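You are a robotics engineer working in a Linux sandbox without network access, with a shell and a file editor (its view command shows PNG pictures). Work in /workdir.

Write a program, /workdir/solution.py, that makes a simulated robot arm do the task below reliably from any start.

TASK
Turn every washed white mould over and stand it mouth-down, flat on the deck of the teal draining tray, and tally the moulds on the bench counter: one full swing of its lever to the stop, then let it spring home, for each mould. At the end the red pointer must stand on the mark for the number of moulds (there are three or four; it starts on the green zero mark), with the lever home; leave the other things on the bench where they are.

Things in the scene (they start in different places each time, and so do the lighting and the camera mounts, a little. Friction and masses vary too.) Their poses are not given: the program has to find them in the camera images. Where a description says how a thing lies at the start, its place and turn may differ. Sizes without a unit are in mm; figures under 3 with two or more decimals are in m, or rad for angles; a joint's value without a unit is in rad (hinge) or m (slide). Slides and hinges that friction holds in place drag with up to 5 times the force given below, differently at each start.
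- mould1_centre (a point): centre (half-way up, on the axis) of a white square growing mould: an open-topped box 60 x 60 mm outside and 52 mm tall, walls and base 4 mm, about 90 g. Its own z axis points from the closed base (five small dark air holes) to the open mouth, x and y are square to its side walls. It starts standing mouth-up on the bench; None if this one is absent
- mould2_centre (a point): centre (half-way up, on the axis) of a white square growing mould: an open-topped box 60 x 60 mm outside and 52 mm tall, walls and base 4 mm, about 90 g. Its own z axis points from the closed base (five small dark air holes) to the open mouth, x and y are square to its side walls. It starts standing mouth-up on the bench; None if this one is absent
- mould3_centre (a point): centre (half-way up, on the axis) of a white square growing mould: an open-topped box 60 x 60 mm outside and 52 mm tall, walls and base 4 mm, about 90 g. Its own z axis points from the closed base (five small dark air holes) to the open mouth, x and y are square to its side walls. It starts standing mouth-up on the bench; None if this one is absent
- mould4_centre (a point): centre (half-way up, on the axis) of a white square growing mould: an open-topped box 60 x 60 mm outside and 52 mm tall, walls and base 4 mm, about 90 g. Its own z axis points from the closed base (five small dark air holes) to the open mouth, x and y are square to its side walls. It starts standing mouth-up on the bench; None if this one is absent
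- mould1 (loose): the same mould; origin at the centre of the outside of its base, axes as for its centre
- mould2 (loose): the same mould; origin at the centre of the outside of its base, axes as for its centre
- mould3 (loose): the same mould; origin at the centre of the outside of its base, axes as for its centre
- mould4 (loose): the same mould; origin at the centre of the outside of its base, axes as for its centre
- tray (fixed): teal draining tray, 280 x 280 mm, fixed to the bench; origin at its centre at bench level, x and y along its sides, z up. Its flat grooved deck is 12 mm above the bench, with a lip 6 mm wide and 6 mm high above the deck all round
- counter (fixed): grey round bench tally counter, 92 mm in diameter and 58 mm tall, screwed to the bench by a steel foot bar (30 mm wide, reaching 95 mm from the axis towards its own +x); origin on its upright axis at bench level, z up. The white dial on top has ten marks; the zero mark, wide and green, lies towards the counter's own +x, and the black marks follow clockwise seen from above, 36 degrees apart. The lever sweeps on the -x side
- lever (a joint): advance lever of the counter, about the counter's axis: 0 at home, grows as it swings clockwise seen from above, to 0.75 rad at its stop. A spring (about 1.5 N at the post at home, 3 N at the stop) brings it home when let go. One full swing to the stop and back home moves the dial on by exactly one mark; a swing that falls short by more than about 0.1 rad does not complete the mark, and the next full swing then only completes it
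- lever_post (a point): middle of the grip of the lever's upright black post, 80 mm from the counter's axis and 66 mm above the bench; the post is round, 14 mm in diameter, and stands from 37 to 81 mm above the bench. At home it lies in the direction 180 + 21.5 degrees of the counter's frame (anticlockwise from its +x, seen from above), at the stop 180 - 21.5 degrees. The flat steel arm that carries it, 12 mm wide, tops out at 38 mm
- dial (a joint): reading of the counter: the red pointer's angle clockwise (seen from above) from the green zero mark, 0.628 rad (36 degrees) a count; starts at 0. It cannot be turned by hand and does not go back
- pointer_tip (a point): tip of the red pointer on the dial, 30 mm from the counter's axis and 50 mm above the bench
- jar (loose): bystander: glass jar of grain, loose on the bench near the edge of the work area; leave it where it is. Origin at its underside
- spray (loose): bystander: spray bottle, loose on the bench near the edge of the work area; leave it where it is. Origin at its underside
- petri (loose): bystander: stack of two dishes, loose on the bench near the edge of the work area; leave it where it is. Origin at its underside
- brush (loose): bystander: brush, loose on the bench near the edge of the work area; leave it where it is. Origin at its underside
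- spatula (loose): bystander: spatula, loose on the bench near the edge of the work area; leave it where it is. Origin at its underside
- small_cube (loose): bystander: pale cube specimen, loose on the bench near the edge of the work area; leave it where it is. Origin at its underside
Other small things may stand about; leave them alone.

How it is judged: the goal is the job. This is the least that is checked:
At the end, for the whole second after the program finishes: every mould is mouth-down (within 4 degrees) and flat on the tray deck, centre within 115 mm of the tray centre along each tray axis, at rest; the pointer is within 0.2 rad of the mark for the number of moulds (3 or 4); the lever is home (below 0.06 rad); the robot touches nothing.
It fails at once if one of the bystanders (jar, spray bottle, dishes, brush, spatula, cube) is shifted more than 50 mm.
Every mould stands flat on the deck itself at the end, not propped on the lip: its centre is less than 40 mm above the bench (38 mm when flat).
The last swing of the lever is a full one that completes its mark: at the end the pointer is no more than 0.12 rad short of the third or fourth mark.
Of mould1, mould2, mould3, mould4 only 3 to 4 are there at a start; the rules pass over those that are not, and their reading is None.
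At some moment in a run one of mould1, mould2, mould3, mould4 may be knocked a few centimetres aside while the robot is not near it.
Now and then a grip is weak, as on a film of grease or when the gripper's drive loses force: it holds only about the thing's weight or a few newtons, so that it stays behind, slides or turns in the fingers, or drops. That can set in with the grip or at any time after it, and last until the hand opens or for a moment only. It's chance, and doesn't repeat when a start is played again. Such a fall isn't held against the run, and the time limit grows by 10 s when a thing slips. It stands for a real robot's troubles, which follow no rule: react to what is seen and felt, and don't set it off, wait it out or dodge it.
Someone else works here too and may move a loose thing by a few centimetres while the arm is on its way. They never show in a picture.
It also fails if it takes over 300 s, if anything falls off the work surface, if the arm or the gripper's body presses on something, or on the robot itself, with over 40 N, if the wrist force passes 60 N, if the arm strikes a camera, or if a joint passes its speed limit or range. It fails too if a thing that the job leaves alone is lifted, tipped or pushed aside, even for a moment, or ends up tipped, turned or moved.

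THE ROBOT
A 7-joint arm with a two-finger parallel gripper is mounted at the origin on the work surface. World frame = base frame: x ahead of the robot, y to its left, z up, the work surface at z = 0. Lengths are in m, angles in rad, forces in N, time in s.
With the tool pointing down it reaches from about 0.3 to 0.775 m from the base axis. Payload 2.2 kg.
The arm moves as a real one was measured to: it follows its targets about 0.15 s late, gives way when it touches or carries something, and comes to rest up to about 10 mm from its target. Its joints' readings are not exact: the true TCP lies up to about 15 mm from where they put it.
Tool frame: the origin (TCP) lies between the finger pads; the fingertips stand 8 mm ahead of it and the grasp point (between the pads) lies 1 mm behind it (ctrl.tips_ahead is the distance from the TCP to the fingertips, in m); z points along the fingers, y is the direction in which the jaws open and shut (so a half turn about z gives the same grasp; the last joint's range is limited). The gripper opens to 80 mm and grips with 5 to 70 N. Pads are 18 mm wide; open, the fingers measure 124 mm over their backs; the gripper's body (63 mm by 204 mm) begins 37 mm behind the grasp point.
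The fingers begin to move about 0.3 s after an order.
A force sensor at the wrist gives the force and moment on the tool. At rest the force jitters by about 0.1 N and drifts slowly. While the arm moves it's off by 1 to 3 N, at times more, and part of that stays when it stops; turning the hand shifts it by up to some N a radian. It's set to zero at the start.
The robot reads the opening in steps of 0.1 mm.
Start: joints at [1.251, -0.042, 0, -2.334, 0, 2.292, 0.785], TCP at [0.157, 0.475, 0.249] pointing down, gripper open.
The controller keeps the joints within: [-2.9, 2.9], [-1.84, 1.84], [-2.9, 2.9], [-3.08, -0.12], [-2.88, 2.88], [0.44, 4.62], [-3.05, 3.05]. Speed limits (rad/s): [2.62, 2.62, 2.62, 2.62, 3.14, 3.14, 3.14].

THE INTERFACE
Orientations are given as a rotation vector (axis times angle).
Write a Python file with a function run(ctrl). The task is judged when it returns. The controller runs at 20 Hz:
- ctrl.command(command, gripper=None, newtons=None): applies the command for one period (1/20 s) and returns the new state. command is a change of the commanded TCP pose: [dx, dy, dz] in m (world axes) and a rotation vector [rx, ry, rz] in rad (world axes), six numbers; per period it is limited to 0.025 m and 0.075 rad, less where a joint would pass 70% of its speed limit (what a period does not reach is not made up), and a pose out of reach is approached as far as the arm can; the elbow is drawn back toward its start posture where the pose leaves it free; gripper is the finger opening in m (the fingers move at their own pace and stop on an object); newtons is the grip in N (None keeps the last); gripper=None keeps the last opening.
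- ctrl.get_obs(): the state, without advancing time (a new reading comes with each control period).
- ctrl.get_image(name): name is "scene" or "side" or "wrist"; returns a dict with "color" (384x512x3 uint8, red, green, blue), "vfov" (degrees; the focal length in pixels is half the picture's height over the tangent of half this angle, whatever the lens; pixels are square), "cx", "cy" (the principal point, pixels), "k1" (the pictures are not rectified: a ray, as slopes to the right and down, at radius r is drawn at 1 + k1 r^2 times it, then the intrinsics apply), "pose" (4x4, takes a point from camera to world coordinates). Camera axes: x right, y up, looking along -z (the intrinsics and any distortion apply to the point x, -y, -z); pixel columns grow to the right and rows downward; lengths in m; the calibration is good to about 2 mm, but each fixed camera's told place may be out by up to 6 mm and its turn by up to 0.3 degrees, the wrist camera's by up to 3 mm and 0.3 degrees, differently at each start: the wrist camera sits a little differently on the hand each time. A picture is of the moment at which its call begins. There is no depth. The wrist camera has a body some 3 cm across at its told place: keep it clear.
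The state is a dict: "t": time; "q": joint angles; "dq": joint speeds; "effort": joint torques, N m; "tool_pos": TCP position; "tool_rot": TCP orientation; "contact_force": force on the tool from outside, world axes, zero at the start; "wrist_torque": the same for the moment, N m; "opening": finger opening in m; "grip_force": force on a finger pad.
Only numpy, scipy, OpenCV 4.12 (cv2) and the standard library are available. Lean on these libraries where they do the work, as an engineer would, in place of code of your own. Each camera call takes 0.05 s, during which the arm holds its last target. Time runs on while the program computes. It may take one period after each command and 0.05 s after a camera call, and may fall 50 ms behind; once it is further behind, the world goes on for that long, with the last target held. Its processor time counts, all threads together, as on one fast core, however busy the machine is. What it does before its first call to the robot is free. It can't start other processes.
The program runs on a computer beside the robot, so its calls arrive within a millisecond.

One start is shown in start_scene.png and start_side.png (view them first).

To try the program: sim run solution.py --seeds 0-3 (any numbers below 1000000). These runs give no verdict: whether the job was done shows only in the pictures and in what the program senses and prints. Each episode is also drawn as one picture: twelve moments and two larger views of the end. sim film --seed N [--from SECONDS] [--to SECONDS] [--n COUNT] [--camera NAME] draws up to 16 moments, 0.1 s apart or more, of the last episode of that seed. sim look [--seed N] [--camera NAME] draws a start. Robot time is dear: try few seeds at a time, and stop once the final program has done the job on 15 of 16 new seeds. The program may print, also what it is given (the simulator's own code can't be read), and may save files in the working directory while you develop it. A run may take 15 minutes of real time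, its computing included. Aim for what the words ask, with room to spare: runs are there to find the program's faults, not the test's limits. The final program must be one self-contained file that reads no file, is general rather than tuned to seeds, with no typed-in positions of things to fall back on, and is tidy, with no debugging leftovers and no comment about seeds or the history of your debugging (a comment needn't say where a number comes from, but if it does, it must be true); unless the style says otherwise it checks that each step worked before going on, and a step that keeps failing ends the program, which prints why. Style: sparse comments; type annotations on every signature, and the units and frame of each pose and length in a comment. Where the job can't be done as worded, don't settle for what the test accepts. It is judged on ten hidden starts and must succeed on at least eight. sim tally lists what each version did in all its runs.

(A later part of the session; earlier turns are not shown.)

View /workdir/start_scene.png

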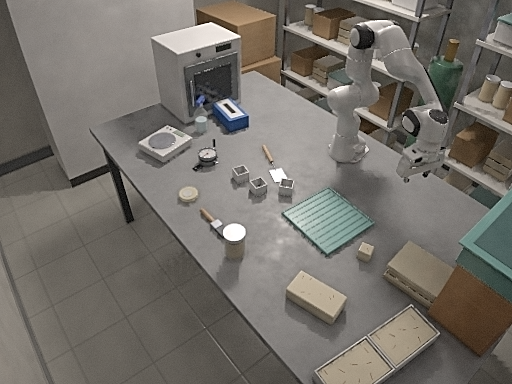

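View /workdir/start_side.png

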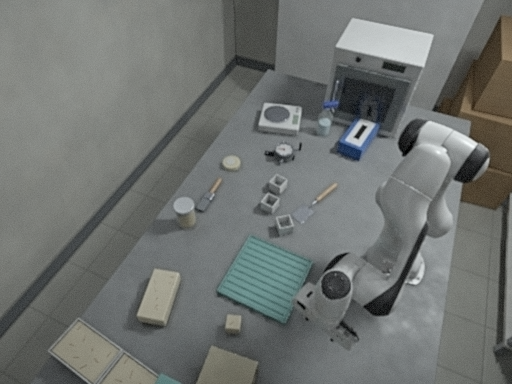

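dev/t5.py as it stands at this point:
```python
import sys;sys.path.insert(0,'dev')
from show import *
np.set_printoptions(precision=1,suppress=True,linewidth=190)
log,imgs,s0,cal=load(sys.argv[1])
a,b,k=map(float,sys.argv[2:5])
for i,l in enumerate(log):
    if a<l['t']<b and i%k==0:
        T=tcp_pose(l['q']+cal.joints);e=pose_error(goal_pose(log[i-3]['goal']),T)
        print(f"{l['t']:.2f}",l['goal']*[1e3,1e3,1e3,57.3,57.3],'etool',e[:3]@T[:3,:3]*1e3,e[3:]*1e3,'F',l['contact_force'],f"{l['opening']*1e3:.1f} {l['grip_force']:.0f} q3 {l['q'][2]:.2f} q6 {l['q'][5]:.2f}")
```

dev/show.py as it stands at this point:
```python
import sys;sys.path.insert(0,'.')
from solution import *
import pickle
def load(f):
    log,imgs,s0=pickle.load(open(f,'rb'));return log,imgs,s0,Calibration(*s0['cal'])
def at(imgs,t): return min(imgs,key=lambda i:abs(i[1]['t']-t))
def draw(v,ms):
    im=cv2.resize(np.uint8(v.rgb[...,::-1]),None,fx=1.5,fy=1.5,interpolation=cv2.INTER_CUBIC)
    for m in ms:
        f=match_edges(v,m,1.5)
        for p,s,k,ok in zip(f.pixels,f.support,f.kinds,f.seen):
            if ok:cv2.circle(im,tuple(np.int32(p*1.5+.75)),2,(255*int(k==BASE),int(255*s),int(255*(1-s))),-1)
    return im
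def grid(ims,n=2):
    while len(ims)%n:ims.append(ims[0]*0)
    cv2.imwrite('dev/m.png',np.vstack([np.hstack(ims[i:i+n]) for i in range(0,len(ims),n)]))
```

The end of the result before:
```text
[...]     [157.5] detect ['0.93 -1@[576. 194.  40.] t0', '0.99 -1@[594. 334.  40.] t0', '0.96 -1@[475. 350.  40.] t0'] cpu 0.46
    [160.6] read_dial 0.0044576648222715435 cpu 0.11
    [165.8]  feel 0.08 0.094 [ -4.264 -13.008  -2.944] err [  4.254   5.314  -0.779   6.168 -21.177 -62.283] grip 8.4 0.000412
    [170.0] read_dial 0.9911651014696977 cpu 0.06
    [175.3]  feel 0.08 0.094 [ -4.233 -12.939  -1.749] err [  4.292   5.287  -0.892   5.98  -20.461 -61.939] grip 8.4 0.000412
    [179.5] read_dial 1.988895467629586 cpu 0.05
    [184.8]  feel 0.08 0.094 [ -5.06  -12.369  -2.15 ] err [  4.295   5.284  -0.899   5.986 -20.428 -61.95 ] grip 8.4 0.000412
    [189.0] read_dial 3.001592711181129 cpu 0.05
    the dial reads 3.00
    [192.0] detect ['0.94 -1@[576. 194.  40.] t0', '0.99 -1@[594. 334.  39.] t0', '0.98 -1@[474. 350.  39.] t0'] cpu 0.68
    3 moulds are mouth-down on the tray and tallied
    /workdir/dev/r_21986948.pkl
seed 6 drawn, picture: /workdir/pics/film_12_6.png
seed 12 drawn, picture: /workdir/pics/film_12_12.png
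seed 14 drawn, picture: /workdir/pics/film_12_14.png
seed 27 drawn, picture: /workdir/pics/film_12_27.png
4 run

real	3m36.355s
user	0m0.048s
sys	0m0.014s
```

```bash
cd /workdir; sed -i 's/ q3 {l.*$/",l["q"]*57.3)/' dev/t5.py; python3 dev/t5.py dev/r_21986262.pkl 160 171 4; python3 - <<'E'
import sys;sys.path.insert(0,'dev')
from show import *
for f in('21986262','21982596','21981649','21986948'):
    log,imgs,s0,cal=load(f'dev/r_{f}.pkl')
    t=np.array([l['t'] for l in log]);F=np.array([np.linalg.norm(l['contact_force']) for l in log]);q=np.array([l['q'] for l in log]);dq=np.abs([l['dq'] for l in log])/Q_SPEED
    e=np.linalg.norm(pose_error(goal_pose(np.array([l['goal'] for l in log]))[:-3],tcp_pose(q+cal.joints)[3:])[:,:3],axis=1)
    print(f,'F',F.max(),t[F.argmax()],'dq',dq.max(),t[dq.max(1).argmax()],'err>22mm',sorted(set(t[3:][e>.022].round())),e.max(),'q3',q[:,2].min(),q[:,2].max(),'q6',q[:,5].max())
log,imgs,s0,cal=load('dev/r_21981649.pkl');ims=[]
for t,m in[(51,make_pose((.610,-.03,.027),(0,0,.151))),(98,make_pose((.607,-.03,.027),(0,0,.151))),(59.4,make_pose((.403,-.146,.027),(0,0,.739))),(18.4,s0['moulds'][1])]:
    im,o=at(imgs,t);v=View(Shot(im,o['q']),cal);s,m=best_fit(v,[make_pose((x,y,0))@m for x in(0,.005,-.005) for y in(0,.005,-.005)]);print(s,m[:3,3]*1e3,m[:3,2]);ims.append(draw(v,[m]))
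grid(ims)
E
```

View /workdir/dev/m.png

```text
160.03 [ 490.1 -356.4   66.    67.1    0. ] etool [ 9.8 -0.1  0.8] [ 24.3 -14.3  40.6] F [ -1.6 -15.6  -3.8] 0.4 8 [ -28.9   32.8   -8.3 -113.4    4.   146.9  -62.6]
160.22 [ 488.9 -364.1   66.    72.6    0. ] etool [13.2 -0.9  0.7] [ 28.9 -11.9   6.7] F [ -1.2 -16.5  -3.4] 0.4 8 [ -28.7   32.7   -8.5 -113.7    4.   147.3  -61.9]
160.43 [ 489.4 -384.7   66.    87.1    0. ] etool [2.5 1.4 1.2] [ 31.6  -9.3 -12.7] F [  5.  -11.8  -8.4] 0.5 6 [ -29.7   32.7   -7.4 -113.6    3.   147.6  -70.4]
160.62 [ 497.4 -409.7   66.   105.6    0. ] etool [-16.7   2.1   2.3] [13.2 -5.5 -3.5] F [ 1.2 -1.  -2.4] 0.4 1 [ -33.9   33.    -3.7 -112.5    1.   146.5  -85.3]
160.82 [ 510.5 -428.4   66.   121.7    0. ] etool [-16.9   1.    5.5] [ 9.5 -5.4 23.9] F [-3.1 -0.9  1.7] 0.4 0 [ -38.5   35.2   -0.5 -107.5   -1.8  143.7 -102. ]
161.03 [ 518.9 -436.2   66.   129.8    0. ] etool [-7.7 -1.9  4.7] [ 7.2  1.1 27.2] F [-0.2  0.4  1.4] 0.4 0 [ -41.8   39.2    2.1 -100.4   -3.9  140.7 -115.9]
161.22 [ 519.2 -436.5   66.   130.1    0. ] etool [ 1.3 -3.2 -2.7] [-1.  -0.3  6.5] F [ 0.8  0.6 -0.9] 0.4 0 [ -42.7   42.6    3.1  -95.3   -4.4  138.7 -122.6]
161.43 [ 519.2 -436.5   71.6  130.1    0. ] etool [ 7.1 -1.8 -5.3] [ -3.3  -2.5 -24. ] F [-1.1  1.3 -0.5] 0.4 0 [ -42.8   43.8    3.1  -93.5   -4.4  137.9 -124.6]
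161.62 [ 519.2 -436.5   91.5  130.1    0. ] etool [11.3 -1.4 -4.2] [  0.   -0.5 -26.6] F [ 0.5  0.8 -1. ] 0.4 0 [ -42.9   43.2    3.1  -92.8   -4.4  136.7 -124.8]
161.82 [ 519.2 -436.5  111.   130.1    0. ] etool [12.9 -0.7  2.6] [  3.2  -2.4 -26.4] F [-0.6  0.4  1.1] 0.4 0 [ -42.9   40.4    3.1  -92.9   -4.4  134.1 -124.8]
162.03 [ 519.2 -436.5  116.   130.1    0. ] etool [ 6.  -0.5  5.9] [ -3.4  -4.3 -20.9] F [-0.2 -0.   0.5] 0.4 0 [ -42.9   37.5    3.1  -94.7   -3.8  132.6 -124.8]
162.22 [ 519.2 -436.5  116.   130.1    0. ] etool [-1.1 -0.1  2.9] [-12.3 -10.4 -18.6] F [-0.1  0.2 -0.4] 0.4 0 [ -42.9   36.7    3.1  -96.    -3.6  132.6 -124.8]
162.43 [ 519.2 -436.5  116.   130.1    0. ] etool [-1.9 -0.3  2.1] [-15.1 -10.5 -16.8] F [-0.1  0.6 -0.6] 16.2 0 [ -42.9   36.7    3.1  -96.1   -3.4  132.6 -124.8]
162.62 [ 519.2 -436.5  116.   130.1    0. ] etool [-1.9 -0.5  2.1] [-16.6  -9.3 -15. ] F [-0.2  0.2 -0.4] 36.2 0 [ -42.9   36.7    3.1  -96.1   -3.3  132.6 -124.8]
162.82 [ 519.2 -436.5  116.   130.1    0. ] etool [-2.  -0.8  2.1] [-17.9  -8.3 -13.5] F [-0.2  0.3 -0.4] 56.1 0 [ -42.9   36.7    3.1  -96.1   -3.1  132.6 -124.8]
163.03 [ 519.2 -436.5  116.   130.1    0. ] etool [-2.  -0.9  2.1] [-19.   -7.3 -12.1] F [-0.4  0.3 -0.5] 74.9 0 [ -42.9   36.7    3.1  -96.1   -3.   132.6 -124.8]
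163.22 [ 519.2 -436.5  116.   130.1    0. ] etool [-2.  -0.9  2.1] [-20.   -6.6 -10.5] F [-0.3  0.5 -0.2] 76.9 0 [ -42.9   36.7    3.   -96.1   -2.9  132.6 -124.8]
163.43 [ 530.9 -431.3  124.3  130.1   -2.7] etool [-2.4 -2.4  2.7] [-24.2  -3.1  -6.9] F [-0.6  0.9 -1.7] 77.0 0 [ -42.8   36.7    3.   -95.9   -2.4  132.2 -124.8]
163.62 [ 558.8 -418.9  144.2  130.1   -9. ] etool [-8.  -5.3 12.6] [-21.5   2.2  -0.1] F [-1.8 -0.6  0.5] 77.0 0 [ -41.1   37.1    3.   -90.7   -1.3  124.  -123.6]
163.82 [ 585.6 -406.9  163.3  130.1  -15.1] etool [-12.6  -9.6  18.3] [-8.1  7.5 -3.3] F [-0.2  1.2  2.5] 77.0 0 [ -38.6   41.5    3.2  -77.7   -0.2  109.7 -121.6]
164.03 [ 594.9 -402.7  170.   130.1  -17.2] etool [-13.1  -4.  -12.8] [-25.2 -32.1 -10. ] F [0.1 1.3 0.5] 77.0 0 [ -37.1   50.5    3.3  -63.1    0.4   96.5 -120.5]
164.28 [ 594.9 -402.7  170.   130.1  -17.2] etool [  5.6   0.8 -47. ] [-74.9 -96.2 -11.3] F [-2.9  1.5 -6.6] 77.0 0 [ -36.9   62.3    3.3  -46.6    0.4   86.2 -120.4]
164.47 [ 583.7 -407.7  162.   130.1  -14.6] etool [13.7 -1.7 20.9] [-10.4  -1.7  -4. ] F [ 0.1 -0.2  7.4] 77.0 0 [ -36.9   65.6    3.3  -32.     0.4   81.5 -120.4]
164.68 [ 556.6 -419.8  142.7  130.1   -8.5] etool [27.3 -4.1  9.9] [-53.7 -56.3  -1.9] F [-2.9  3.2 -6.1] 77.0 0 [ -37.3   72.8    2.3  -22.5    0.2   78.9 -121.3]
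164.88 [ 529.8 -431.8  123.5  130.1   -2.4] etool [62.9 -7.  28.4] [-57.3 -47.6   5.4] F [ 0.3 -0.9  1.2] 77.0 0 [ -39.1   78.2    1.4  -14.    -0.4   82.3 -123.4]
165.07 [ 519.2 -436.5  116.   130.1    0. ] etool [ 86.9 -13.8  28.8] [-87.3 -69.5   8.5] F [-1.5 -0.5  0.4] 77.0 0 [ -40.4   80.9    1.2  -11.8   -1.    86.  -124.7]
165.28 [ 519.2 -436.5  116.   130.1    0. ] etool [ 93.8 -18.5  17.4] [-90.  -75.1   6.9] F [-0.5  1.  -1.9] 77.0 0 [ -40.4   82.9    1.2  -10.6   -1.3   87.7 -124.9]
165.47 [ 519.2 -436.5  116.   130.1    0. ] etool [ 95.4 -19.3  21.6] [-81.4 -65.8   6.1] F [-0.8  0.4 -0.1] 66.1 0 [ -40.4   83.     1.2   -9.8   -1.4   87.7 -124.9]
165.68 [ 519.2 -436.5  116.   130.1    0. ] etool [ 95.4 -19.3  21.6] [-81.2 -65.5   6.1] F [-0.4  0.6 -0.2] 46.3 0 [ -40.4   83.     1.2   -9.7   -1.4   87.7 -124.9]
165.88 [ 519.2 -436.5  116.   130.1    0. ] etool [ 95.4 -19.2  21.5] [-81.2 -65.7   6.2] F [-0.4  0.7 -0.3] 26.4 0 [ -40.4   83.     1.2   -9.7   -1.4   87.7 -124.9]
166.07 [ 519.2 -436.5  116.   130.1    0. ] etool [ 95.4 -19.3  21.5] [-81.3 -65.7   6.1] F [-0.6  0.5 -0.4] 6.4 0 [ -40.4   83.     1.2   -9.7   -1.4   87.7 -124.9]
166.28 [ 519.2 -436.5  116.   130.1    0. ] etool [ 95.4 -19.2  21.5] [-81.2 -65.7   6.2] F [-0.5  0.5 -0.2] 0.4 0 [ -40.4   83.     1.2   -9.7   -1.4   87.7 -124.9]
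166.47 [ 519.2 -436.5  110.   130.1    0. ] etool [ 95.5 -18.9  20.2] [-80.4 -67.    6.2] F [-0.5  0.7  0.4] 0.4 0 [ -40.4   83.1    1.2   -9.7   -1.4   87.8 -124.9]
166.68 [ 519.2 -436.5   98.   130.1    0. ] etool [ 99.7 -18.4  14.3] [-67.3 -58.8   6.5] F [-0.2  0.8  0.3] 0.4 0 [ -40.4   84.3    1.2   -9.7   -1.7   89.9 -124.9]
166.88 [ 519.2 -436.5   86.   130.1    0. ] etool [ 99.1 -17.4   7. ] [-66.1 -66.3   5.8] F [-1.   1.4 -0.2] 0.4 0 [ -40.3   85.8    1.2   -9.7   -2.1   91.1 -124.9]
167.07 [ 519.2 -436.5   74.   130.1    0. ] etool [ 97.2 -16.8   5.2] [-66.4 -75.3   4.2] F [-0.4  0.5 -0.4] 0.4 0 [ -40.3   86.9    1.2   -9.7   -2.4   91.8 -124.9]
167.28 [ 519.2 -436.5   66.   130.1    0. ] etool [ 95.2 -16.1   4.5] [-66.9 -83.6   2.6] F [-0.2  0.6 -0.7] 0.4 0 [ -40.2   88.     1.3   -9.7   -2.7   92.5 -124.9]
167.47 [ 519.2 -436.5   66.   130.1    0. ] etool [ 93.8 -16.1   3.7] [-68.1 -88.6   0.6] F [-0.3  0.8 -0.5] 0.4 0 [ -40.2   88.4    1.8   -9.7   -3.3   92.7 -124.9]
167.68 [ 516.1 -433.9   66.   127.3    0. ] etool [ 93.5 -18.3   4. ] [-69.5 -86.4   4.2] F [-0.9  0.1  1.2] 0.4 0 [ -40.2   88.5    2.8   -9.7   -4.1   92.7 -124.5]
167.88 [ 510.3 -428.2   66.   121.6    0. ] etool [ 91.9 -32.2   2.8] [-97.4 -89.5  16.9] F [ 0.6  1.1 -0.6] 0.4 0 [ -40.2   88.6    3.9   -9.7   -4.2   91.7 -119.4]
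168.07 [ 505.  -422.    66.   115.8    0. ] etool [ 94.5 -41.4   4.4] [-112.4  -89.1   19.3] F [-0.7 -0.3 -0.7] 0.4 0 [ -40.6   88.6    4.9   -9.6   -4.4   91.1 -113.8]
168.28 [ 500.4 -415.2   66.   110.1    0. ] etool [ 97.2 -50.9   7.2] [-123.7  -86.1   22.7] F [ 0.2 -0.5 -0.6] 0.4 0 [ -41.    88.6    5.8   -9.4   -4.8   90.6 -108.2]
168.47 [ 496.5 -408.1   66.   104.4    0. ] etool [ 97.  -63.7   9.4] [-132.5  -85.7   24.5] F [-1.1 -0.  -0.6] 0.4 0 [ -41.    88.6    6.9   -9.3   -5.5   90.1 -102.3]
168.68 [ 493.4 -400.6   66.    98.6    0. ] etool [ 94.9 -76.8  11.2] [-140.7  -86.6   26.3] F [-0.3  0.5 -0.8] 0.4 0 [-41.   88.6   8.1  -9.3  -6.3  89.8 -96.3]
168.88 [ 491.  -392.8   66.    92.9    0. ] etool [ 90.9 -89.7  13. ] [-149.7  -87.1   28.1] F [ 0.  -0.3 -0.9] 0.4 0 [-41.   88.6   9.5  -9.3  -7.3  89.4 -90.2]
169.07 [ 489.4 -384.8   66.    87.2    0. ] etool [  84.9 -102.3   14.9] [-159.6  -86.9   29.9] F [-0.1  0.4 -0.2] 0.4 0 [-41.   88.6  11.2  -9.3  -8.5  89.  -84.1]
169.28 [ 488.6 -376.6   66.    81.4    0. ] etool [  75.5 -115.1   16.7] [-166.6  -89.    30.2] F [-0.3  0.  -0.7] 0.4 0 [-40.8  88.6  13.1  -9.3 -10.1  88.6 -77.8]
169.47 [ 488.6 -368.5   66.    75.7    0. ] etool [  63.6 -126.8   18.3] [-170.6  -93.1   29.8] F [ 1.   1.1 -0.7] 0.4 0 [-40.4  88.6  15.3  -9.3 -12.1  88.3 -71.4]
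169.68 [ 489.4 -360.4   66.    70.     0. ] etool [  50.8 -136.4   18.7] [-174.4  -96.6   29.7] F [ 0.7  0.1 -0. ] 0.4 0 [-40.1  88.8  17.9  -9.3 -14.5  88.  -65. ]
169.88 [ 491.1 -352.4   66.    64.3    0. ] etool [  36.6 -144.1   19. ] [-178.   -99.4   29.5] F [ 0.1  0.  -1.5] 0.4 0 [-39.8  88.9  20.9  -9.3 -17.4  87.8 -58.5]
170.07 [ 491.6 -350.4   66.    62.8    0. ] etool [  26.  -148.5   19.9] [-177.5 -105.2    6.2] F [ 0.3  0.2 -0.4] 0.4 0 [-39.6  89.1  24.6  -9.3 -21.3  87.5 -53.2]
170.28 [ 489.7 -358.5   66.    68.7    0. ] etool [  30.1 -148.3   20.7] [-144.6 -125.1   -1.5] F [-0.2  1.  -0.4] 0.4 0 [-39.5  89.1  29.3  -9.3 -28.2  87.4 -53.2]
170.47 [ 488.9 -380.5   66.    84.2    0. ] etool [  57.2 -136.3   20.6] [ -94.4 -153.5  -17.4] F [-0.   0.7 -1.2] 0.4 0 [-40.   89.2  32.9  -9.2 -35.2  87.4 -62.6]
170.68 [ 496.3 -407.6   66.   104.     0. ] etool [  85.7 -103.6   16.5] [ -58.4 -171.5   14.5] F [-0.6 -0.1 -1.4] 0.4 0 [-41.1  89.4  35.6  -9.1 -40.2  87.7 -78.7]
170.88 [ 509.9 -427.8   66.   121.2    0. ] etool [ 96.8 -66.2  10. ] [ -19.2 -163.7   67.2] F [ 0.5 -0.1 -0.7] 0.4 0 [-41.9  89.7  37.8  -9.1 -43.8  89.3 -95.8]
21986262 F 20.22840069247909 75.0333 dq 0.5993037952242056 48.35 err>22mm [np.float64(2.0), np.float64(3.0), np.float64(4.0), np.float64(5.0), np.float64(6.0), np.float64(7.0), np.float64(8.0), np.float64(9.0), np.float64(10.0), np.float64(11.0), np.float64(17.0), np.float64(18.0), np.float64(45.0), np.float64(47.0), np.float64(79.0), np.float64(80.0), np.float64(110.0), np.float64(111.0), np.float64(112.0), np.float64(153.0), np.float64(154.0), np.float64(164.0), np.float64(165.0), np.float64(166.0), np.float64(167.0), np.float64(168.0), np.float64(169.0), np.float64(170.0), np.float64(171.0), np.float64(172.0), np.float64(173.0)] 0.15279021844907065 q3 -0.6920031079147038 1.1418155606721176 q6 2.8655399592381663
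21982596 F 18.255810715682834 115.6 dq 0.775529867422266 131.15 err>22mm [np.float64(2.0), np.float64(3.0), np.float64(4.0), np.float64(5.0), np.float64(6.0), np.float64(7.0), np.float64(8.0), np.float64(9.0), np.float64(10.0), np.float64(11.0), np.float64(18.0), np.float64(48.0), np.float64(50.0), np.float64(51.0), np.float64(52.0), np.float64(58.0), np.float64(76.0), np.float64(77.0), np.float64(78.0), np.float64(80.0), np.float64(96.0), np.float64(107.0), np.float64(108.0), np.float64(109.0), np.float64(110.0), np.float64(111.0), np.float64(120.0), np.float64(121.0), np.float64(122.0), np.float64(123.0), np.float64(130.0), np.float64(131.0), np.float64(132.0), np.float64(133.0), np.float64(141.0), np.float64(142.0), np.float64(143.0)] 0.10399849389846995 q3 -0.6920030176304804 0.9207707211939916 q6 2.8375487448399292
21981649 F 10.085336270888385 28.4083 dq 0.6104063744522811 31.6083 err>22mm [np.float64(2.0), np.float64(3.0), np.float64(4.0), np.float64(5.0), np.float64(6.0), np.float64(7.0), np.float64(8.0), np.float64(9.0), np.float64(10.0), np.float64(11.0), np.float64(17.0), np.float64(43.0), np.float64(44.0), np.float64(45.0), np.float64(46.0), np.float64(53.0), np.float64(54.0), np.float64(55.0), np.float64(56.0), np.float64(57.0), np.float64(84.0), np.float64(85.0), np.float64(86.0), np.float64(93.0), np.float64(94.0), np.float64(95.0), np.float64(96.0), np.float64(97.0), np.float64(100.0), np.float64(101.0), np.float64(102.0), np.float64(103.0), np.float64(104.0), np.float64(107.0), np.float64(108.0), np.float64(109.0), np.float64(110.0), np.float64(113.0), np.float64(114.0), np.float64(115.0), np.float64(116.0), np.float64(117.0), np.float64(120.0), np.float64(121.0), np.float64(122.0), np.float64(123.0), np.float64(124.0), np.float64(127.0), np.float64(128.0), np.float64(129.0), np.float64(130.0), np.float64(131.0), np.float64(134.0), np.float64(135.0), np.float64(136.0), np.float64(137.0), np.float64(138.0)] 0.04971127538650604 q3 -0.6920132907802469 0.37282160481008186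 q6 2.9037117482607613
21986948 F 14.941998414912486 82.2083 dq 0.6251204206478992 69.0583 err>22mm [np.float64(2.0), np.float64(3.0), np.float64(4.0), np.float64(5.0), np.float64(6.0), np.float64(7.0), np.float64(8.0), np.float64(9.0), np.float64(10.0), np.float64(11.0), np.float64(17.0), np.float64(18.0), np.float64(22.0), np.float64(23.0), np.float64(24.0), np.float64(55.0), np.float64(56.0), np.float64(57.0), np.float64(59.0), np.float64(85.0), np.float64(87.0), np.float64(88.0), np.float64(89.0), np.float64(90.0), np.float64(99.0), np.float64(101.0), np.float64(102.0), np.float64(103.0), np.float64(104.0), np.float64(113.0), np.float64(115.0), np.float64(116.0), np.float64(117.0), np.float64(129.0), np.float64(131.0), np.float64(132.0), np.float64(133.0), np.float64(138.0), np.float64(139.0), np.float64(157.0), np.float64(158.0), np.float64(159.0), np.float64(160.0), np.float64(161.0), np.float64(170.0), np.float64(171.0), np.float64(179.0), np.float64(180.0), np.float64(189.0), np.float64(190.0), np.float64(191.0)] 0.0496885406000029 q3 -0.6920154576977986 0.9266094413381663 q6 2.9712623468388704
0.6367564372994255 [606.84878448 -29.96443478  28.23346503] [ 1.81260174e-09 -2.97377935e-09  1.00000000e+00]
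Traceback (most recent call last):
  File "<stdin>", line 10, in <module>
  File "/workdir/dev/show.py", line 12, in draw
    if ok:cv2.circle(im,tuple(np.int32(p*1.5+.75)),2,(255*int(k==BASE),int(255*s),int(255*(1-s))),-1)
                                                                 ^^^^
NameError: name 'BASE' is not defined
```

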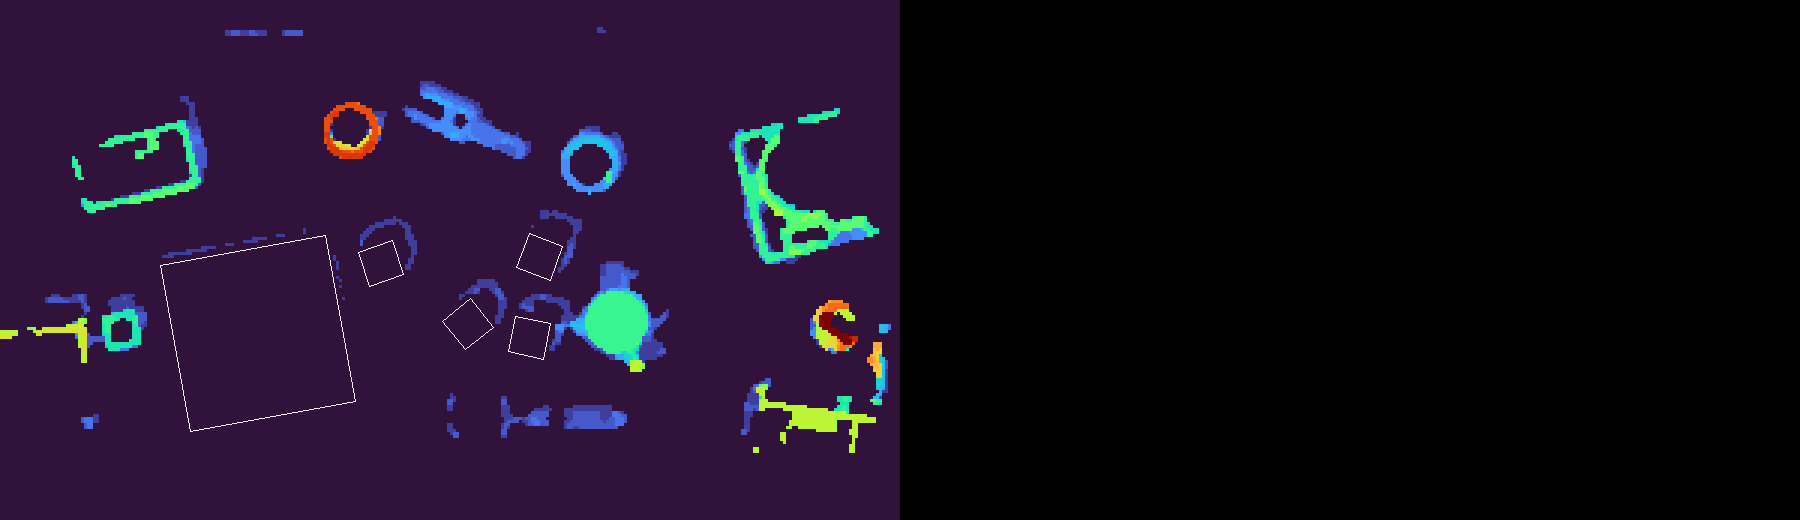

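```bash
cd /workdir; sed -i 's/k==BASE/k==HOLE/' dev/show.py; python3 dev/t5.py dev/r_21982596.pkl 129 133.5 2;python3 dev/t5.py dev/r_21982596.pkl 88 91.5 2; python3 - <<'E'
import sys;sys.path.insert(0,'dev')
from show import *
log,imgs,s0,cal=load('dev/r_21981649.pkl');ims=[]
for t,m in[(51,make_pose((.610,-.03,.027),(0,0,.151))),(98,make_pose((.607,-.03,.027),(0,0,.151))),(59.4,make_pose((.403,-.146,.027),(0,0,.739))),(18.4,s0['moulds'][1])]:
    im,o=at(imgs,t);v=View(Shot(im,o['q']),cal);s,m=best_fit(v,[make_pose((x,y,0))@m for x in(0,.005,-.005) for y in(0,.005,-.005)]);print(s,m[:3,3]*1e3,m[:3,2]);ims.append(draw(v,[m]))
grid(ims)
E
```

View /workdir/dev/m.png

```text
129.10 [ 456.3 -478.6  121.6  106.1    2.4] etool [-0.2 -0.3  3.7] [-13.2   1.7 -22.5] F [-1.3  0.5  0.1] 77.0 0 [ -49.7   33.1    2.6 -102.3   -2.6  135.8 -108.4]
129.20 [ 466.1 -478.6  128.1  106.1    4.9] etool [ 4.  -4.   6.1] [  0.2  16.7 -14. ] F [-1.8 -1.2 -0.5] 77.0 0 [ -48.6   32.9    2.  -102.3   -2.7  137.8 -107.3]
129.30 [ 477.3 -478.5  135.5  106.1    5.7] etool [ 4.2 -7.2  6.7] [-5.8 19.1 -9.9] F [-0.1 -0.2  0.1] 77.0 0 [ -46.9   32.5    1.2 -102.3   -3.4  139.5 -105.5]
129.40 [ 490.1 -478.5  143.9  106.1    5.7] etool [-0.1 -9.4  6.5] [-19.1  13.7  -9.4] F [-0.4  0.9 -1.3] 77.0 0 [ -45.3   32.3    0.6 -101.8   -3.9  139.7 -103.9]
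129.50 [ 502.9 -478.4  152.3  106.1    5.2] etool [ -3.3 -10.1   6.5] [-12.9  17.1  -9.4] F [0.2 0.7 0. ] 77.0 0 [ -44.1   32.3    0.3 -100.7   -4.1  139.1 -102.9]
129.60 [ 512.1 -478.3  158.4  106.1    2.2] etool [-6.1 -5.8  8.3] [-18.2   9.7  -9.9] F [-0.3  0.2 -0.6] 77.0 0 [ -43.5   32.3    0.3  -98.8   -4.1  136.6 -102.4]
129.70 [ 516.8 -478.3  161.5  106.1   -2.8] etool [-7.4  1.4 11. ] [-17.8  -6.6  -6.4] F [ 0.4  1.1 -0. ] 77.0 0 [ -43.3   33.     0.4  -95.3   -3.7  131.6 -102.4]
129.80 [ 521.8 -478.3  164.8  106.1   -8.4] etool [-8.   4.2 12.5] [-10.2 -18.6  -3.2] F [-0.8  0.5 -0.5] 77.0 0 [ -43.6   34.9    0.6  -90.    -2.   124.6 -103.4]
129.90 [ 526.3 -478.3  167.8  106.1  -13.4] etool [-8.   3.3 10.7] [ -1.6 -21.7  -4.1] F [-0.5  0.3  1.9] 77.0 0 [ -44.3   38.5    1.3  -82.8    0.1  116.4 -104.7]
130.00 [ 529.1 -478.3  169.6  106.1  -16.5] etool [-9.6  3.2 -0.7] [ -7.4 -30.9  -7.9] F [0.1 1.2 2.1] 77.0 0 [ -45.2   43.2    2.2  -75.     2.   107.9 -105.7]
130.10 [ 529.7 -478.3  170.   106.1  -17.2] etool [ -6.    2.1 -18.5] [-16.7 -37.5 -13. ] F [-2.2  1.6 -3.5] 77.0 0 [ -45.9   48.5    3.1  -67.6    3.2  101.5 -106.2]
130.20 [ 529.7 -478.3  170.   106.1  -17.2] etool [  5.6  -3.8 -16.4] [ -5.5 -16.  -13.5] F [ 0.5 -0.6 -2.6] 77.0 0 [ -46.3   53.     3.6  -59.8    3.8   97.8 -106.5]
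130.35 [ 529.7 -478.3  170.   106.1  -17.2] etool [10.9 -8.8  9.5] [-10.7   3.4 -12.4] F [ 0.5  0.3 -0.2] 77.0 0 [ -46.7   56.     4.   -51.1    4.2   92.6 -106.5]
130.45 [ 528.5 -478.3  169.2  106.1  -15.8] etool [11.4 -8.7 18.4] [ -9.2   9.3 -12.1] F [0.2 0.4 1.7] 77.0 0 [ -46.8   56.3    4.1  -49.3    4.3   91.4 -106.5]
130.55 [ 525.1 -478.3  167.   106.1  -12.1] etool [15.9 -9.7 16.1] [-1.7 20.5 -9.8] F [-1.2  0.2  0.1] 77.0 0 [ -46.9   56.     4.1  -50.4    4.3   93.3 -106.7]
130.65 [ 520.4 -478.3  163.9  106.1   -6.8] etool [ 24.3 -14.    7.7] [-6.3 34.7 -3.4] F [ 0.2 -0.1 -2. ] 77.0 0 [ -46.9   54.4    4.   -55.1    4.    99.1 -106.8]
130.75 [ 515.4 -478.3  160.6  106.1   -1.2] etool [ 35.  -20.5   8.3] [-2.9 55.4 -3.8] F [-0.1  1.7 -5.1] 77.0 0 [ -46.7   51.3    3.9  -61.4    2.8  107.4 -106.8]
130.85 [ 510.1 -478.4  157.1  106.1    3.2] etool [ 52.5 -32.   32.1] [ 31.8  94.7 -13.8] F [ 0.7  0.4 -0.8] 77.0 0 [ -46.    46.5    3.1  -67.3    1.1  116.4 -106.6]
130.95 [ 499.7 -478.4  150.2  106.1    5.5] etool [ 67.6 -39.8  60.8] [ 61.6 117.6 -21.1] F [ 2.6 -1.7  7.4] 77.0 0 [ -44.9   40.7    1.9  -73.9   -0.9  123.9 -105.5]
131.05 [ 486.7 -478.5  141.7  106.1    5.7] etool [ 60.9 -32.6  66.5] [ 48.7  95.1 -22.9] F [ 4.   0.1 10.2] 77.0 0 [ -44.    35.8    0.5  -82.6   -2.4  129.3 -104.8]
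131.15 [ 474.6 -478.5  133.7  106.1    5.7] etool [24.1 -8.5 29.4] [ -6.4  30.2 -12.8] F [ 3.1 -2.2  5.7] 77.0 0 [ -44.    33.6   -0.5  -93.4   -2.7  133.9 -104.7]
131.25 [ 463.5 -478.6  126.4  106.1    4.3] etool [-20.8  19.6 -36.7] [-68.5 -41.2   4.9] F [-4.3  0.8 -6.6] 77.0 0 [ -44.3   33.9   -1.4 -104.5   -2.7  139.8 -104.7]
131.35 [ 454.1 -478.6  120.2  106.1    1.8] etool [-38.2  28.7 -61.5] [-76.2 -44.1  11.8] F [ 5.4 -0.2  2.4] 77.0 0 [ -45.2   34.    -1.3 -110.2   -2.4  144.8 -105.3]
131.45 [ 448.1 -478.7  116.2  106.1    0.1] etool [-37.   27.5 -46.4] [-51.7 -44.   11.4] F [-1.1  1.7 -0.2] 77.0 0 [ -45.9   32.4   -1.2 -111.    -2.3  143.2 -106. ]
131.55 [ 447.7 -478.7  116.   106.1    0. ] etool [-29.3  26.  -28.8] [-20.1 -38.3  11.5] F [0.1 0.1 0.6] 77.0 0 [ -46.6   31.4   -1.1 -110.3   -2.2  140.9 -106.8]
131.65 [ 447.7 -478.7  116.   106.1    0. ] etool [-23.7  23.2 -16.2] [-11.8 -32.8  10.8] F [-0.5 -1.   1.3] 77.0 0 [ -47.    30.9   -1.  -109.2   -1.9  139.2 -107.3]
131.75 [ 447.7 -478.7  116.   106.1    0. ] etool [-24.8  20.8 -14.6] [-17.5 -33.7   8.2] F [ 0.1  0.2 -0.3] 77.0 0 [ -47.    30.8   -0.8 -108.9   -1.8  138.6 -107.3]
131.85 [ 447.7 -478.7  116.   106.1    0. ] etool [-26.3  19.6 -15.1] [-21.2 -35.4   5.9] F [0.  0.7 0.2] 70.9 0 [ -47.    30.8   -0.6 -108.9   -1.8  138.4 -107.3]
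131.95 [ 447.7 -478.7  116.   106.1    0. ] etool [-26.5  19.6 -15.2] [-21.8 -35.8   5.8] F [-0.4  0.4 -0. ] 61.3 0 [ -47.    30.8   -0.6 -108.9   -1.8  138.3 -107.3]
132.05 [ 447.7 -478.7  116.   106.1    0. ] etool [-26.5  19.6 -15.3] [-21.9 -35.9   5.8] F [-0.3  0.3  0.1] 51.3 0 [ -47.    30.8   -0.6 -108.9   -1.8  138.3 -107.3]
132.15 [ 447.7 -478.7  116.   106.1    0. ] etool [-26.5  19.6 -15.3] [-22.  -35.9   5.8] F [-0.3  0.5  0. ] 41.3 0 [ -47.    30.8   -0.6 -108.9   -1.8  138.3 -107.3]
132.25 [ 447.7 -478.7  116.   106.1    0. ] etool [-26.5  19.6 -15.3] [-22.  -35.9   5.8] F [-0.3  0.3 -0.1] 31.3 0 [ -47.    30.8   -0.6 -108.9   -1.8  138.3 -107.3]
132.35 [ 447.7 -478.7  116.   106.1    0. ] etool [-26.5  19.6 -15.3] [-22.  -35.9   5.9] F [-0.3  0.4 -0.1] 21.3 0 [ -47.    30.8   -0.6 -108.9   -1.8  138.3 -107.3]
132.45 [ 447.7 -478.7  116.   106.1    0. ] etool [-26.5  19.6 -15.3] [-22.1 -35.8   6. ] F [-0.5  0.4  0.1] 11.3 0 [ -47.    30.8   -0.6 -108.9   -1.8  138.3 -107.3]
132.55 [ 447.7 -478.7  116.   106.1    0. ] etool [-26.5  19.6 -15.3] [-22.1 -35.8   6. ] F [-0.3  0.4  0.1] 2.4 0 [ -47.    30.8   -0.6 -108.9   -1.8  138.3 -107.3]
132.65 [ 447.7 -478.7  116.   106.1    0. ] etool [-26.5  19.6 -15.3] [-22.2 -35.8   6.2] F [-0.3  0.2  0. ] 0.4 0 [ -47.    30.8   -0.6 -108.9   -1.8  138.3 -107.3]
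132.75 [ 447.7 -478.7  116.   106.1    0. ] etool [-26.5  19.6 -15.3] [-22.2 -35.7   6.2] F [-0.3  0.1 -0. ] 0.4 0 [ -47.    30.8   -0.6 -108.9   -1.8  138.3 -107.3]
132.85 [ 447.7 -478.7  113.   106.1    0. ] etool [-26.1  19.3 -14.8] [-21.5 -34.9   6.3] F [-0.4  0.2 -0.3] 0.4 0 [ -47.    30.8   -0.6 -108.9   -1.8  138.3 -107.3]
132.95 [ 447.7 -478.7  107.   106.1    0. ] etool [-22.6  17.  -11.8] [-16.  -28.7   6.2] F [0.  0.6 0.9] 0.4 0 [ -47.    31.    -0.6 -108.2   -1.8  138.3 -107.3]
133.05 [ 447.7 -478.7  101.   106.1    0. ] etool [-16.8  12.8  -3.8] [ -9.3 -20.2   5.7] F [-1.1 -0.   0.1] 0.4 0 [ -47.    31.6   -0.5 -107.    -1.7  138.3 -107.3]
133.15 [ 447.7 -478.7   95.   106.1    0. ] etool [-12.1   9.1  -0.8] [ -7.6 -16.6   5.2] F [-0.2 -0.1  0.4] 0.4 0 [ -47.    32.7   -0.4 -105.6   -1.6  138.3 -107.3]
133.25 [ 447.7 -478.7   89.   106.1    0. ] etool [-8.9  6.8 -2.2] [-10.6 -18.2   5. ] F [-0.  -1.6  0.3] 0.4 0 [ -47.    34.1   -0.3 -104.4   -1.6  138.3 -107.3]
133.35 [ 447.7 -478.7   83.   106.1    0. ] etool [-6.2  5.1 -4.7] [-12.8 -19.6   4.8] F [-1.1  0.6 -0. ] 0.4 0 [ -47.    35.6   -0.3 -103.4   -1.6  138.6 -107.3]
133.45 [ 447.7 -478.7   77.   106.1    0. ] etool [-3.8  3.6 -6.3] [-13.  -19.3   4.9] F [ 0.3  0.5 -0.5] 0.4 0 [ -47.    36.8   -0.3 -102.5   -1.6  139.  -107.3]
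88.05 [513.2 201.7 137.   87.1 -56.9] etool [-2.6 14.9 -5.2] [-31.9   9.8  -0.1] F [-1.3  0.4 -0.1] 59.7 45 [ -24.6   21.7   35.8 -131.4   67.2  139.4  -92.2]
88.15 [511.3 207.1 137.   87.1 -60.6] etool [-4.3  9.6 -4.8] [-31.4  14.1   2.8] F [0.6 0.2 0.7] 59.7 45 [ -25.9   23.5   36.4 -130.4   70.8  136.4  -96.1]
88.25 [509.9 211.  137.   87.1 -63.2] etool [-5.2  3.7 -4. ] [-31.6  18.1   6.4] F [-0.5  0.3 -0.6] 59.7 45 [ -26.8   25.4   36.7 -129.4   73.3  133.8  -99. ]
88.35 [509.1 213.2 134.8  87.1 -64.7] etool [-4.9 -1.1 -3.2] [-31.7  20.6   9.8] F [ 0.2  0.3 -0.1] 59.7 45 [ -27.4   27.    36.7 -128.5   74.9  131.7 -101.1]
88.45 [508.9 213.6 122.8  87.1 -65. ] etool [-1.3 -4.4 -2.9] [-25.6  23.5  14.8] F [-0.2 -0.1  0.4] 59.7 45 [ -27.8   28.4   36.7 -127.9   75.9  130.9 -102.6]
88.55 [508.9 213.6 110.1  87.1 -65. ] etool [ 0.8 -5.4 -0.9] [-22.   25.6  18.7] F [0.  1.2 0.7] 59.7 45 [ -27.9   29.9   36.3 -127.5   76.3  130.9 -104.1]
88.65 [508.9 213.6 107.   87.1 -65. ] etool [-0.3 -4.7  2.9] [-30.5  24.5  21.3] F [-0.5 -1.4 -0.6] 59.7 45 [ -27.9   31.7   35.7 -127.2   76.4  130.9 -105.6]
88.75 [508.9 213.6 104.1  87.1 -65. ] etool [ 0.8 -3.8  3.8] [-39.1  21.2  22.5] F [-0.6 -0.1 -1. ] 59.7 45 [ -27.9   33.3   35.4 -126.7   76.4  130.9 -106.6]
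88.85 [508.9 213.6  96.8  87.1 -65. ] etool [ 4.9 -2.9  1.2] [-44.9  18.8  20.9] F [-0.5 -0.1  0.1] 59.7 45 [ -27.7   34.3   35.1 -126.4   76.4  130.9 -107.2]
88.95 [508.9 213.6  89.2  87.1 -65. ] etool [ 4.5 -1.8 -0.4] [-43.1  17.5  17.7] F [-0.3 -0.5  0.1] 59.7 45 [ -27.1   35.1   34.7 -126.1   76.4  131.2 -107.6]
89.05 [508.9 213.6  85.1  87.1 -65. ] etool [ 2.5 -0.6 -1.2] [-37.5  16.   14.2] F [-0.2  0.1 -0. ] 59.7 45 [ -26.4   35.9   34.2 -125.8   76.4  131.6 -108.1]
89.15 [508.9 213.6  85.   87.1 -65. ] etool [ 1.  -0.  -1.8] [-33.3  14.   12. ] F [-0.6  0.1 -0.7] 59.7 45 [ -25.7   36.5   33.8 -125.5   76.4  131.9 -108.3]
89.25 [508.9 213.6  85.   87.1 -65. ] etool [ 1.4 -0.5 -2.6] [-30.2  13.3  11.4] F [-0.3  0.4 -0.5] 59.7 45 [ -25.3   36.7   33.4 -125.2   76.4  132.  -108.3]
89.35 [508.9 213.6  85.   87.1 -65. ] etool [ 1.7 -1.7 -2.7] [-27.7  15.3  11.2] F [ 0.2  0.2 -0.3] 59.7 45 [ -25.    36.7   33.2 -125.    76.4  132.1 -108.3]
89.45 [508.9 213.6  85.   87.1 -65. ] etool [ 1.9 -2.6 -2.5] [-26.3  16.7  11.3] F [-0.5  0.2 -0. ] 59.7 45 [ -24.9   36.7   33.  -124.9   76.4  132.1 -108.3]
89.55 [508.9 213.6  85.   87.1 -65. ] etool [ 2.3 -2.9 -2.4] [-25.2  17.   11.5] F [-0.1  0.3 -0. ] 59.7 45 [ -24.8   36.7   32.9 -124.9   76.4  132.1 -108.3]
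89.65 [508.9 213.6  82.3  87.1 -65. ] etool [ 2.9 -2.7 -2.4] [-23.9  16.5  11.4] F [-0.5  0.7  0.2] 59.7 45 [ -24.7   36.7   32.8 -124.9   76.4  132.1 -108.3]
89.75 [508.9 213.6  79.6  87.1 -65. ] etool [ 2.7 -2.4 -1.9] [-21.6  15.4  10.9] F [-0.3  1.1  0.1] 59.7 45 [ -24.4   36.7   32.5 -124.9   76.4  132.1 -108.3]
89.85 [508.9 213.6  76.9  87.1 -65. ] etool [ 1.6 -2.  -1. ] [-18.6  14.1  10.1] F [-0.2  0.  -0. ] 59.7 45 [ -24.2   36.7   32.2 -124.9   76.4  132.1 -108.3]
89.95 [508.9 213.6  74.2  87.1 -65. ] etool [ 0.5 -1.4 -0.2] [-15.4  12.7   9. ] F [-0.5  0.1 -0.4] 59.7 45 [ -23.8   36.7   31.9 -124.9   76.4  132.1 -108.3]
90.05 [508.9 213.6  71.5  87.1 -65. ] etool [-0.4 -0.8  0.5] [-12.   11.2   7.8] F [ 0.2  0.  -0.6] 59.7 45 [ -23.5   36.7   31.5 -124.9   76.4  132.1 -108.3]
90.15 [508.9 213.6  68.8  87.1 -65. ] etool [-1.2 -0.2  1.3] [-7.9  9.5  6.9] F [-0.1  0.2 -0.4] 59.7 45 [ -23.1   36.8   31.2 -124.9   76.4  132.1 -108.3]
90.25 [508.9 213.6  66.1  87.1 -65. ] etool [-1.3  0.9  1.6] [-4.   6.3  6.4] F [-0.7  0.4 -0.7] 59.7 45 [ -22.8   36.9   30.9 -124.9   76.4  132.2 -108.3]
90.35 [508.9 213.6  63.4  87.1 -65. ] etool [-0.6  2.3  1.4] [-0.8  1.1  6.5] F [ 0.6  0.1 -0.5] 59.7 45 [ -22.6   37.2   30.6 -124.9   76.4  132.4 -108.3]
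90.45 [508.9 213.6  60.7  87.1 -65. ] etool [0.2 3.4 1.1] [ 1.2 -3.2  6.7] F [-0.1  0.3 -0.4] 59.7 45 [ -22.3   37.6   30.4 -124.8   76.4  132.6 -108.4]
90.55 [508.9 213.6  58.   87.1 -65. ] etool [-0.2  3.2  1.5] [ 1.5 -3.3  6.8] F [-6.5 -2.9 11.1] 59.7 45 [ -22.2   37.9   30.3 -124.6   76.4  132.6 -108.6]
90.65 [505.4 212.7  63.4  87.1 -65. ] etool [-2.9  3.3  2.5] [ 0.6 -3.3  6.2] F [-4.2 -3.8  9.2] 59.7 45 [ -22.2   37.9   30.3 -124.6   76.4  132.6 -108.6]
90.75 [505.4 212.7  63.4  87.1 -65. ] etool [ 0.2 -0.2 -0.2] [ 0.6 -3.3  6.2] F [-4.  -3.7  9.3] 59.7 45 [ -22.2   37.9   30.3 -124.6   76.4  132.6 -108.6]
90.85 [505.4 212.7  63.4  87.1 -65. ] etool [ 0.2 -0.2 -0.2] [ 0.6 -3.3  6.2] F [-4.2 -3.7  9.3] 59.7 45 [ -22.2   37.9   30.3 -124.6   76.4  132.6 -108.6]
90.95 [505.4 212.7  63.4  87.1 -65. ] etool [ 0.2  0.  -0.6] [ 0.6 -3.6  5.6] F [-0.2  0.5  0.5] 65.9 0 [ -22.1   37.9   30.2 -124.6   76.4  132.6 -108.6]
91.05 [505.4 212.7  63.4  87.1 -65. ] etool [ 0.   0.3 -1.1] [ 0.6 -3.6  4.6] F [-0.3  0.4  1. ] 74.6 0 [ -22.1   37.9   30.2 -124.6   76.4  132.6 -108.6]
91.15 [505.4 212.7  63.4  87.1 -65. ] etool [-0.1  0.4 -1.3] [ 0.6 -3.6  4. ] F [-0.2  0.1  0.8] 76.7 0 [ -22.1   37.9   30.2 -124.6   76.4  132.6 -108.6]
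91.25 [505.4 212.7  63.4  87.1 -65. ] etool [-0.1  0.4 -1.3] [ 0.6 -3.6  4. ] F [-0.3  0.3  0.8] 76.9 0 [ -22.1   37.9   30.2 -124.6   76.4  132.6 -108.6]
91.35 [505.4 212.7  64.   87.1 -65. ] etool [-0.1  0.4 -1.3] [ 0.6 -3.7  4. ] F [-0.1  0.3  0.7] 77.0 0 [ -22.    37.9   30.2 -124.6   76.4  132.6 -108.6]
91.45 [505.4 212.7  69.   87.1 -65. ] etool [-0.2  0.5 -1.4] [ 0.5 -4.   3.9] F [-0.4  0.   0.9] 77.0 0 [ -22.    37.9   30.2 -124.6   76.4  132.6 -108.5]
0.6367564372994255 [606.84878448 -29.96443478  28.23346503] [ 1.81260174e-09 -2.97377935e-09  1.00000000e+00]
0.6508770784055954 [606.77080952 -30.08625424  28.11974909] [-1.72379579e-08 -2.37904763e-09  1.00000000e+00]
0.6963387924029932 [ 403.78033553 -146.40936526   27.45727556] [8.23723116e-09 1.46217956e-08 1.00000000e+00]
0.7477341120187591 [417.9177914  -53.36704709  27.40729842] [-6.63070629e-10  5.31052398e-09  1.00000000e+00]
```

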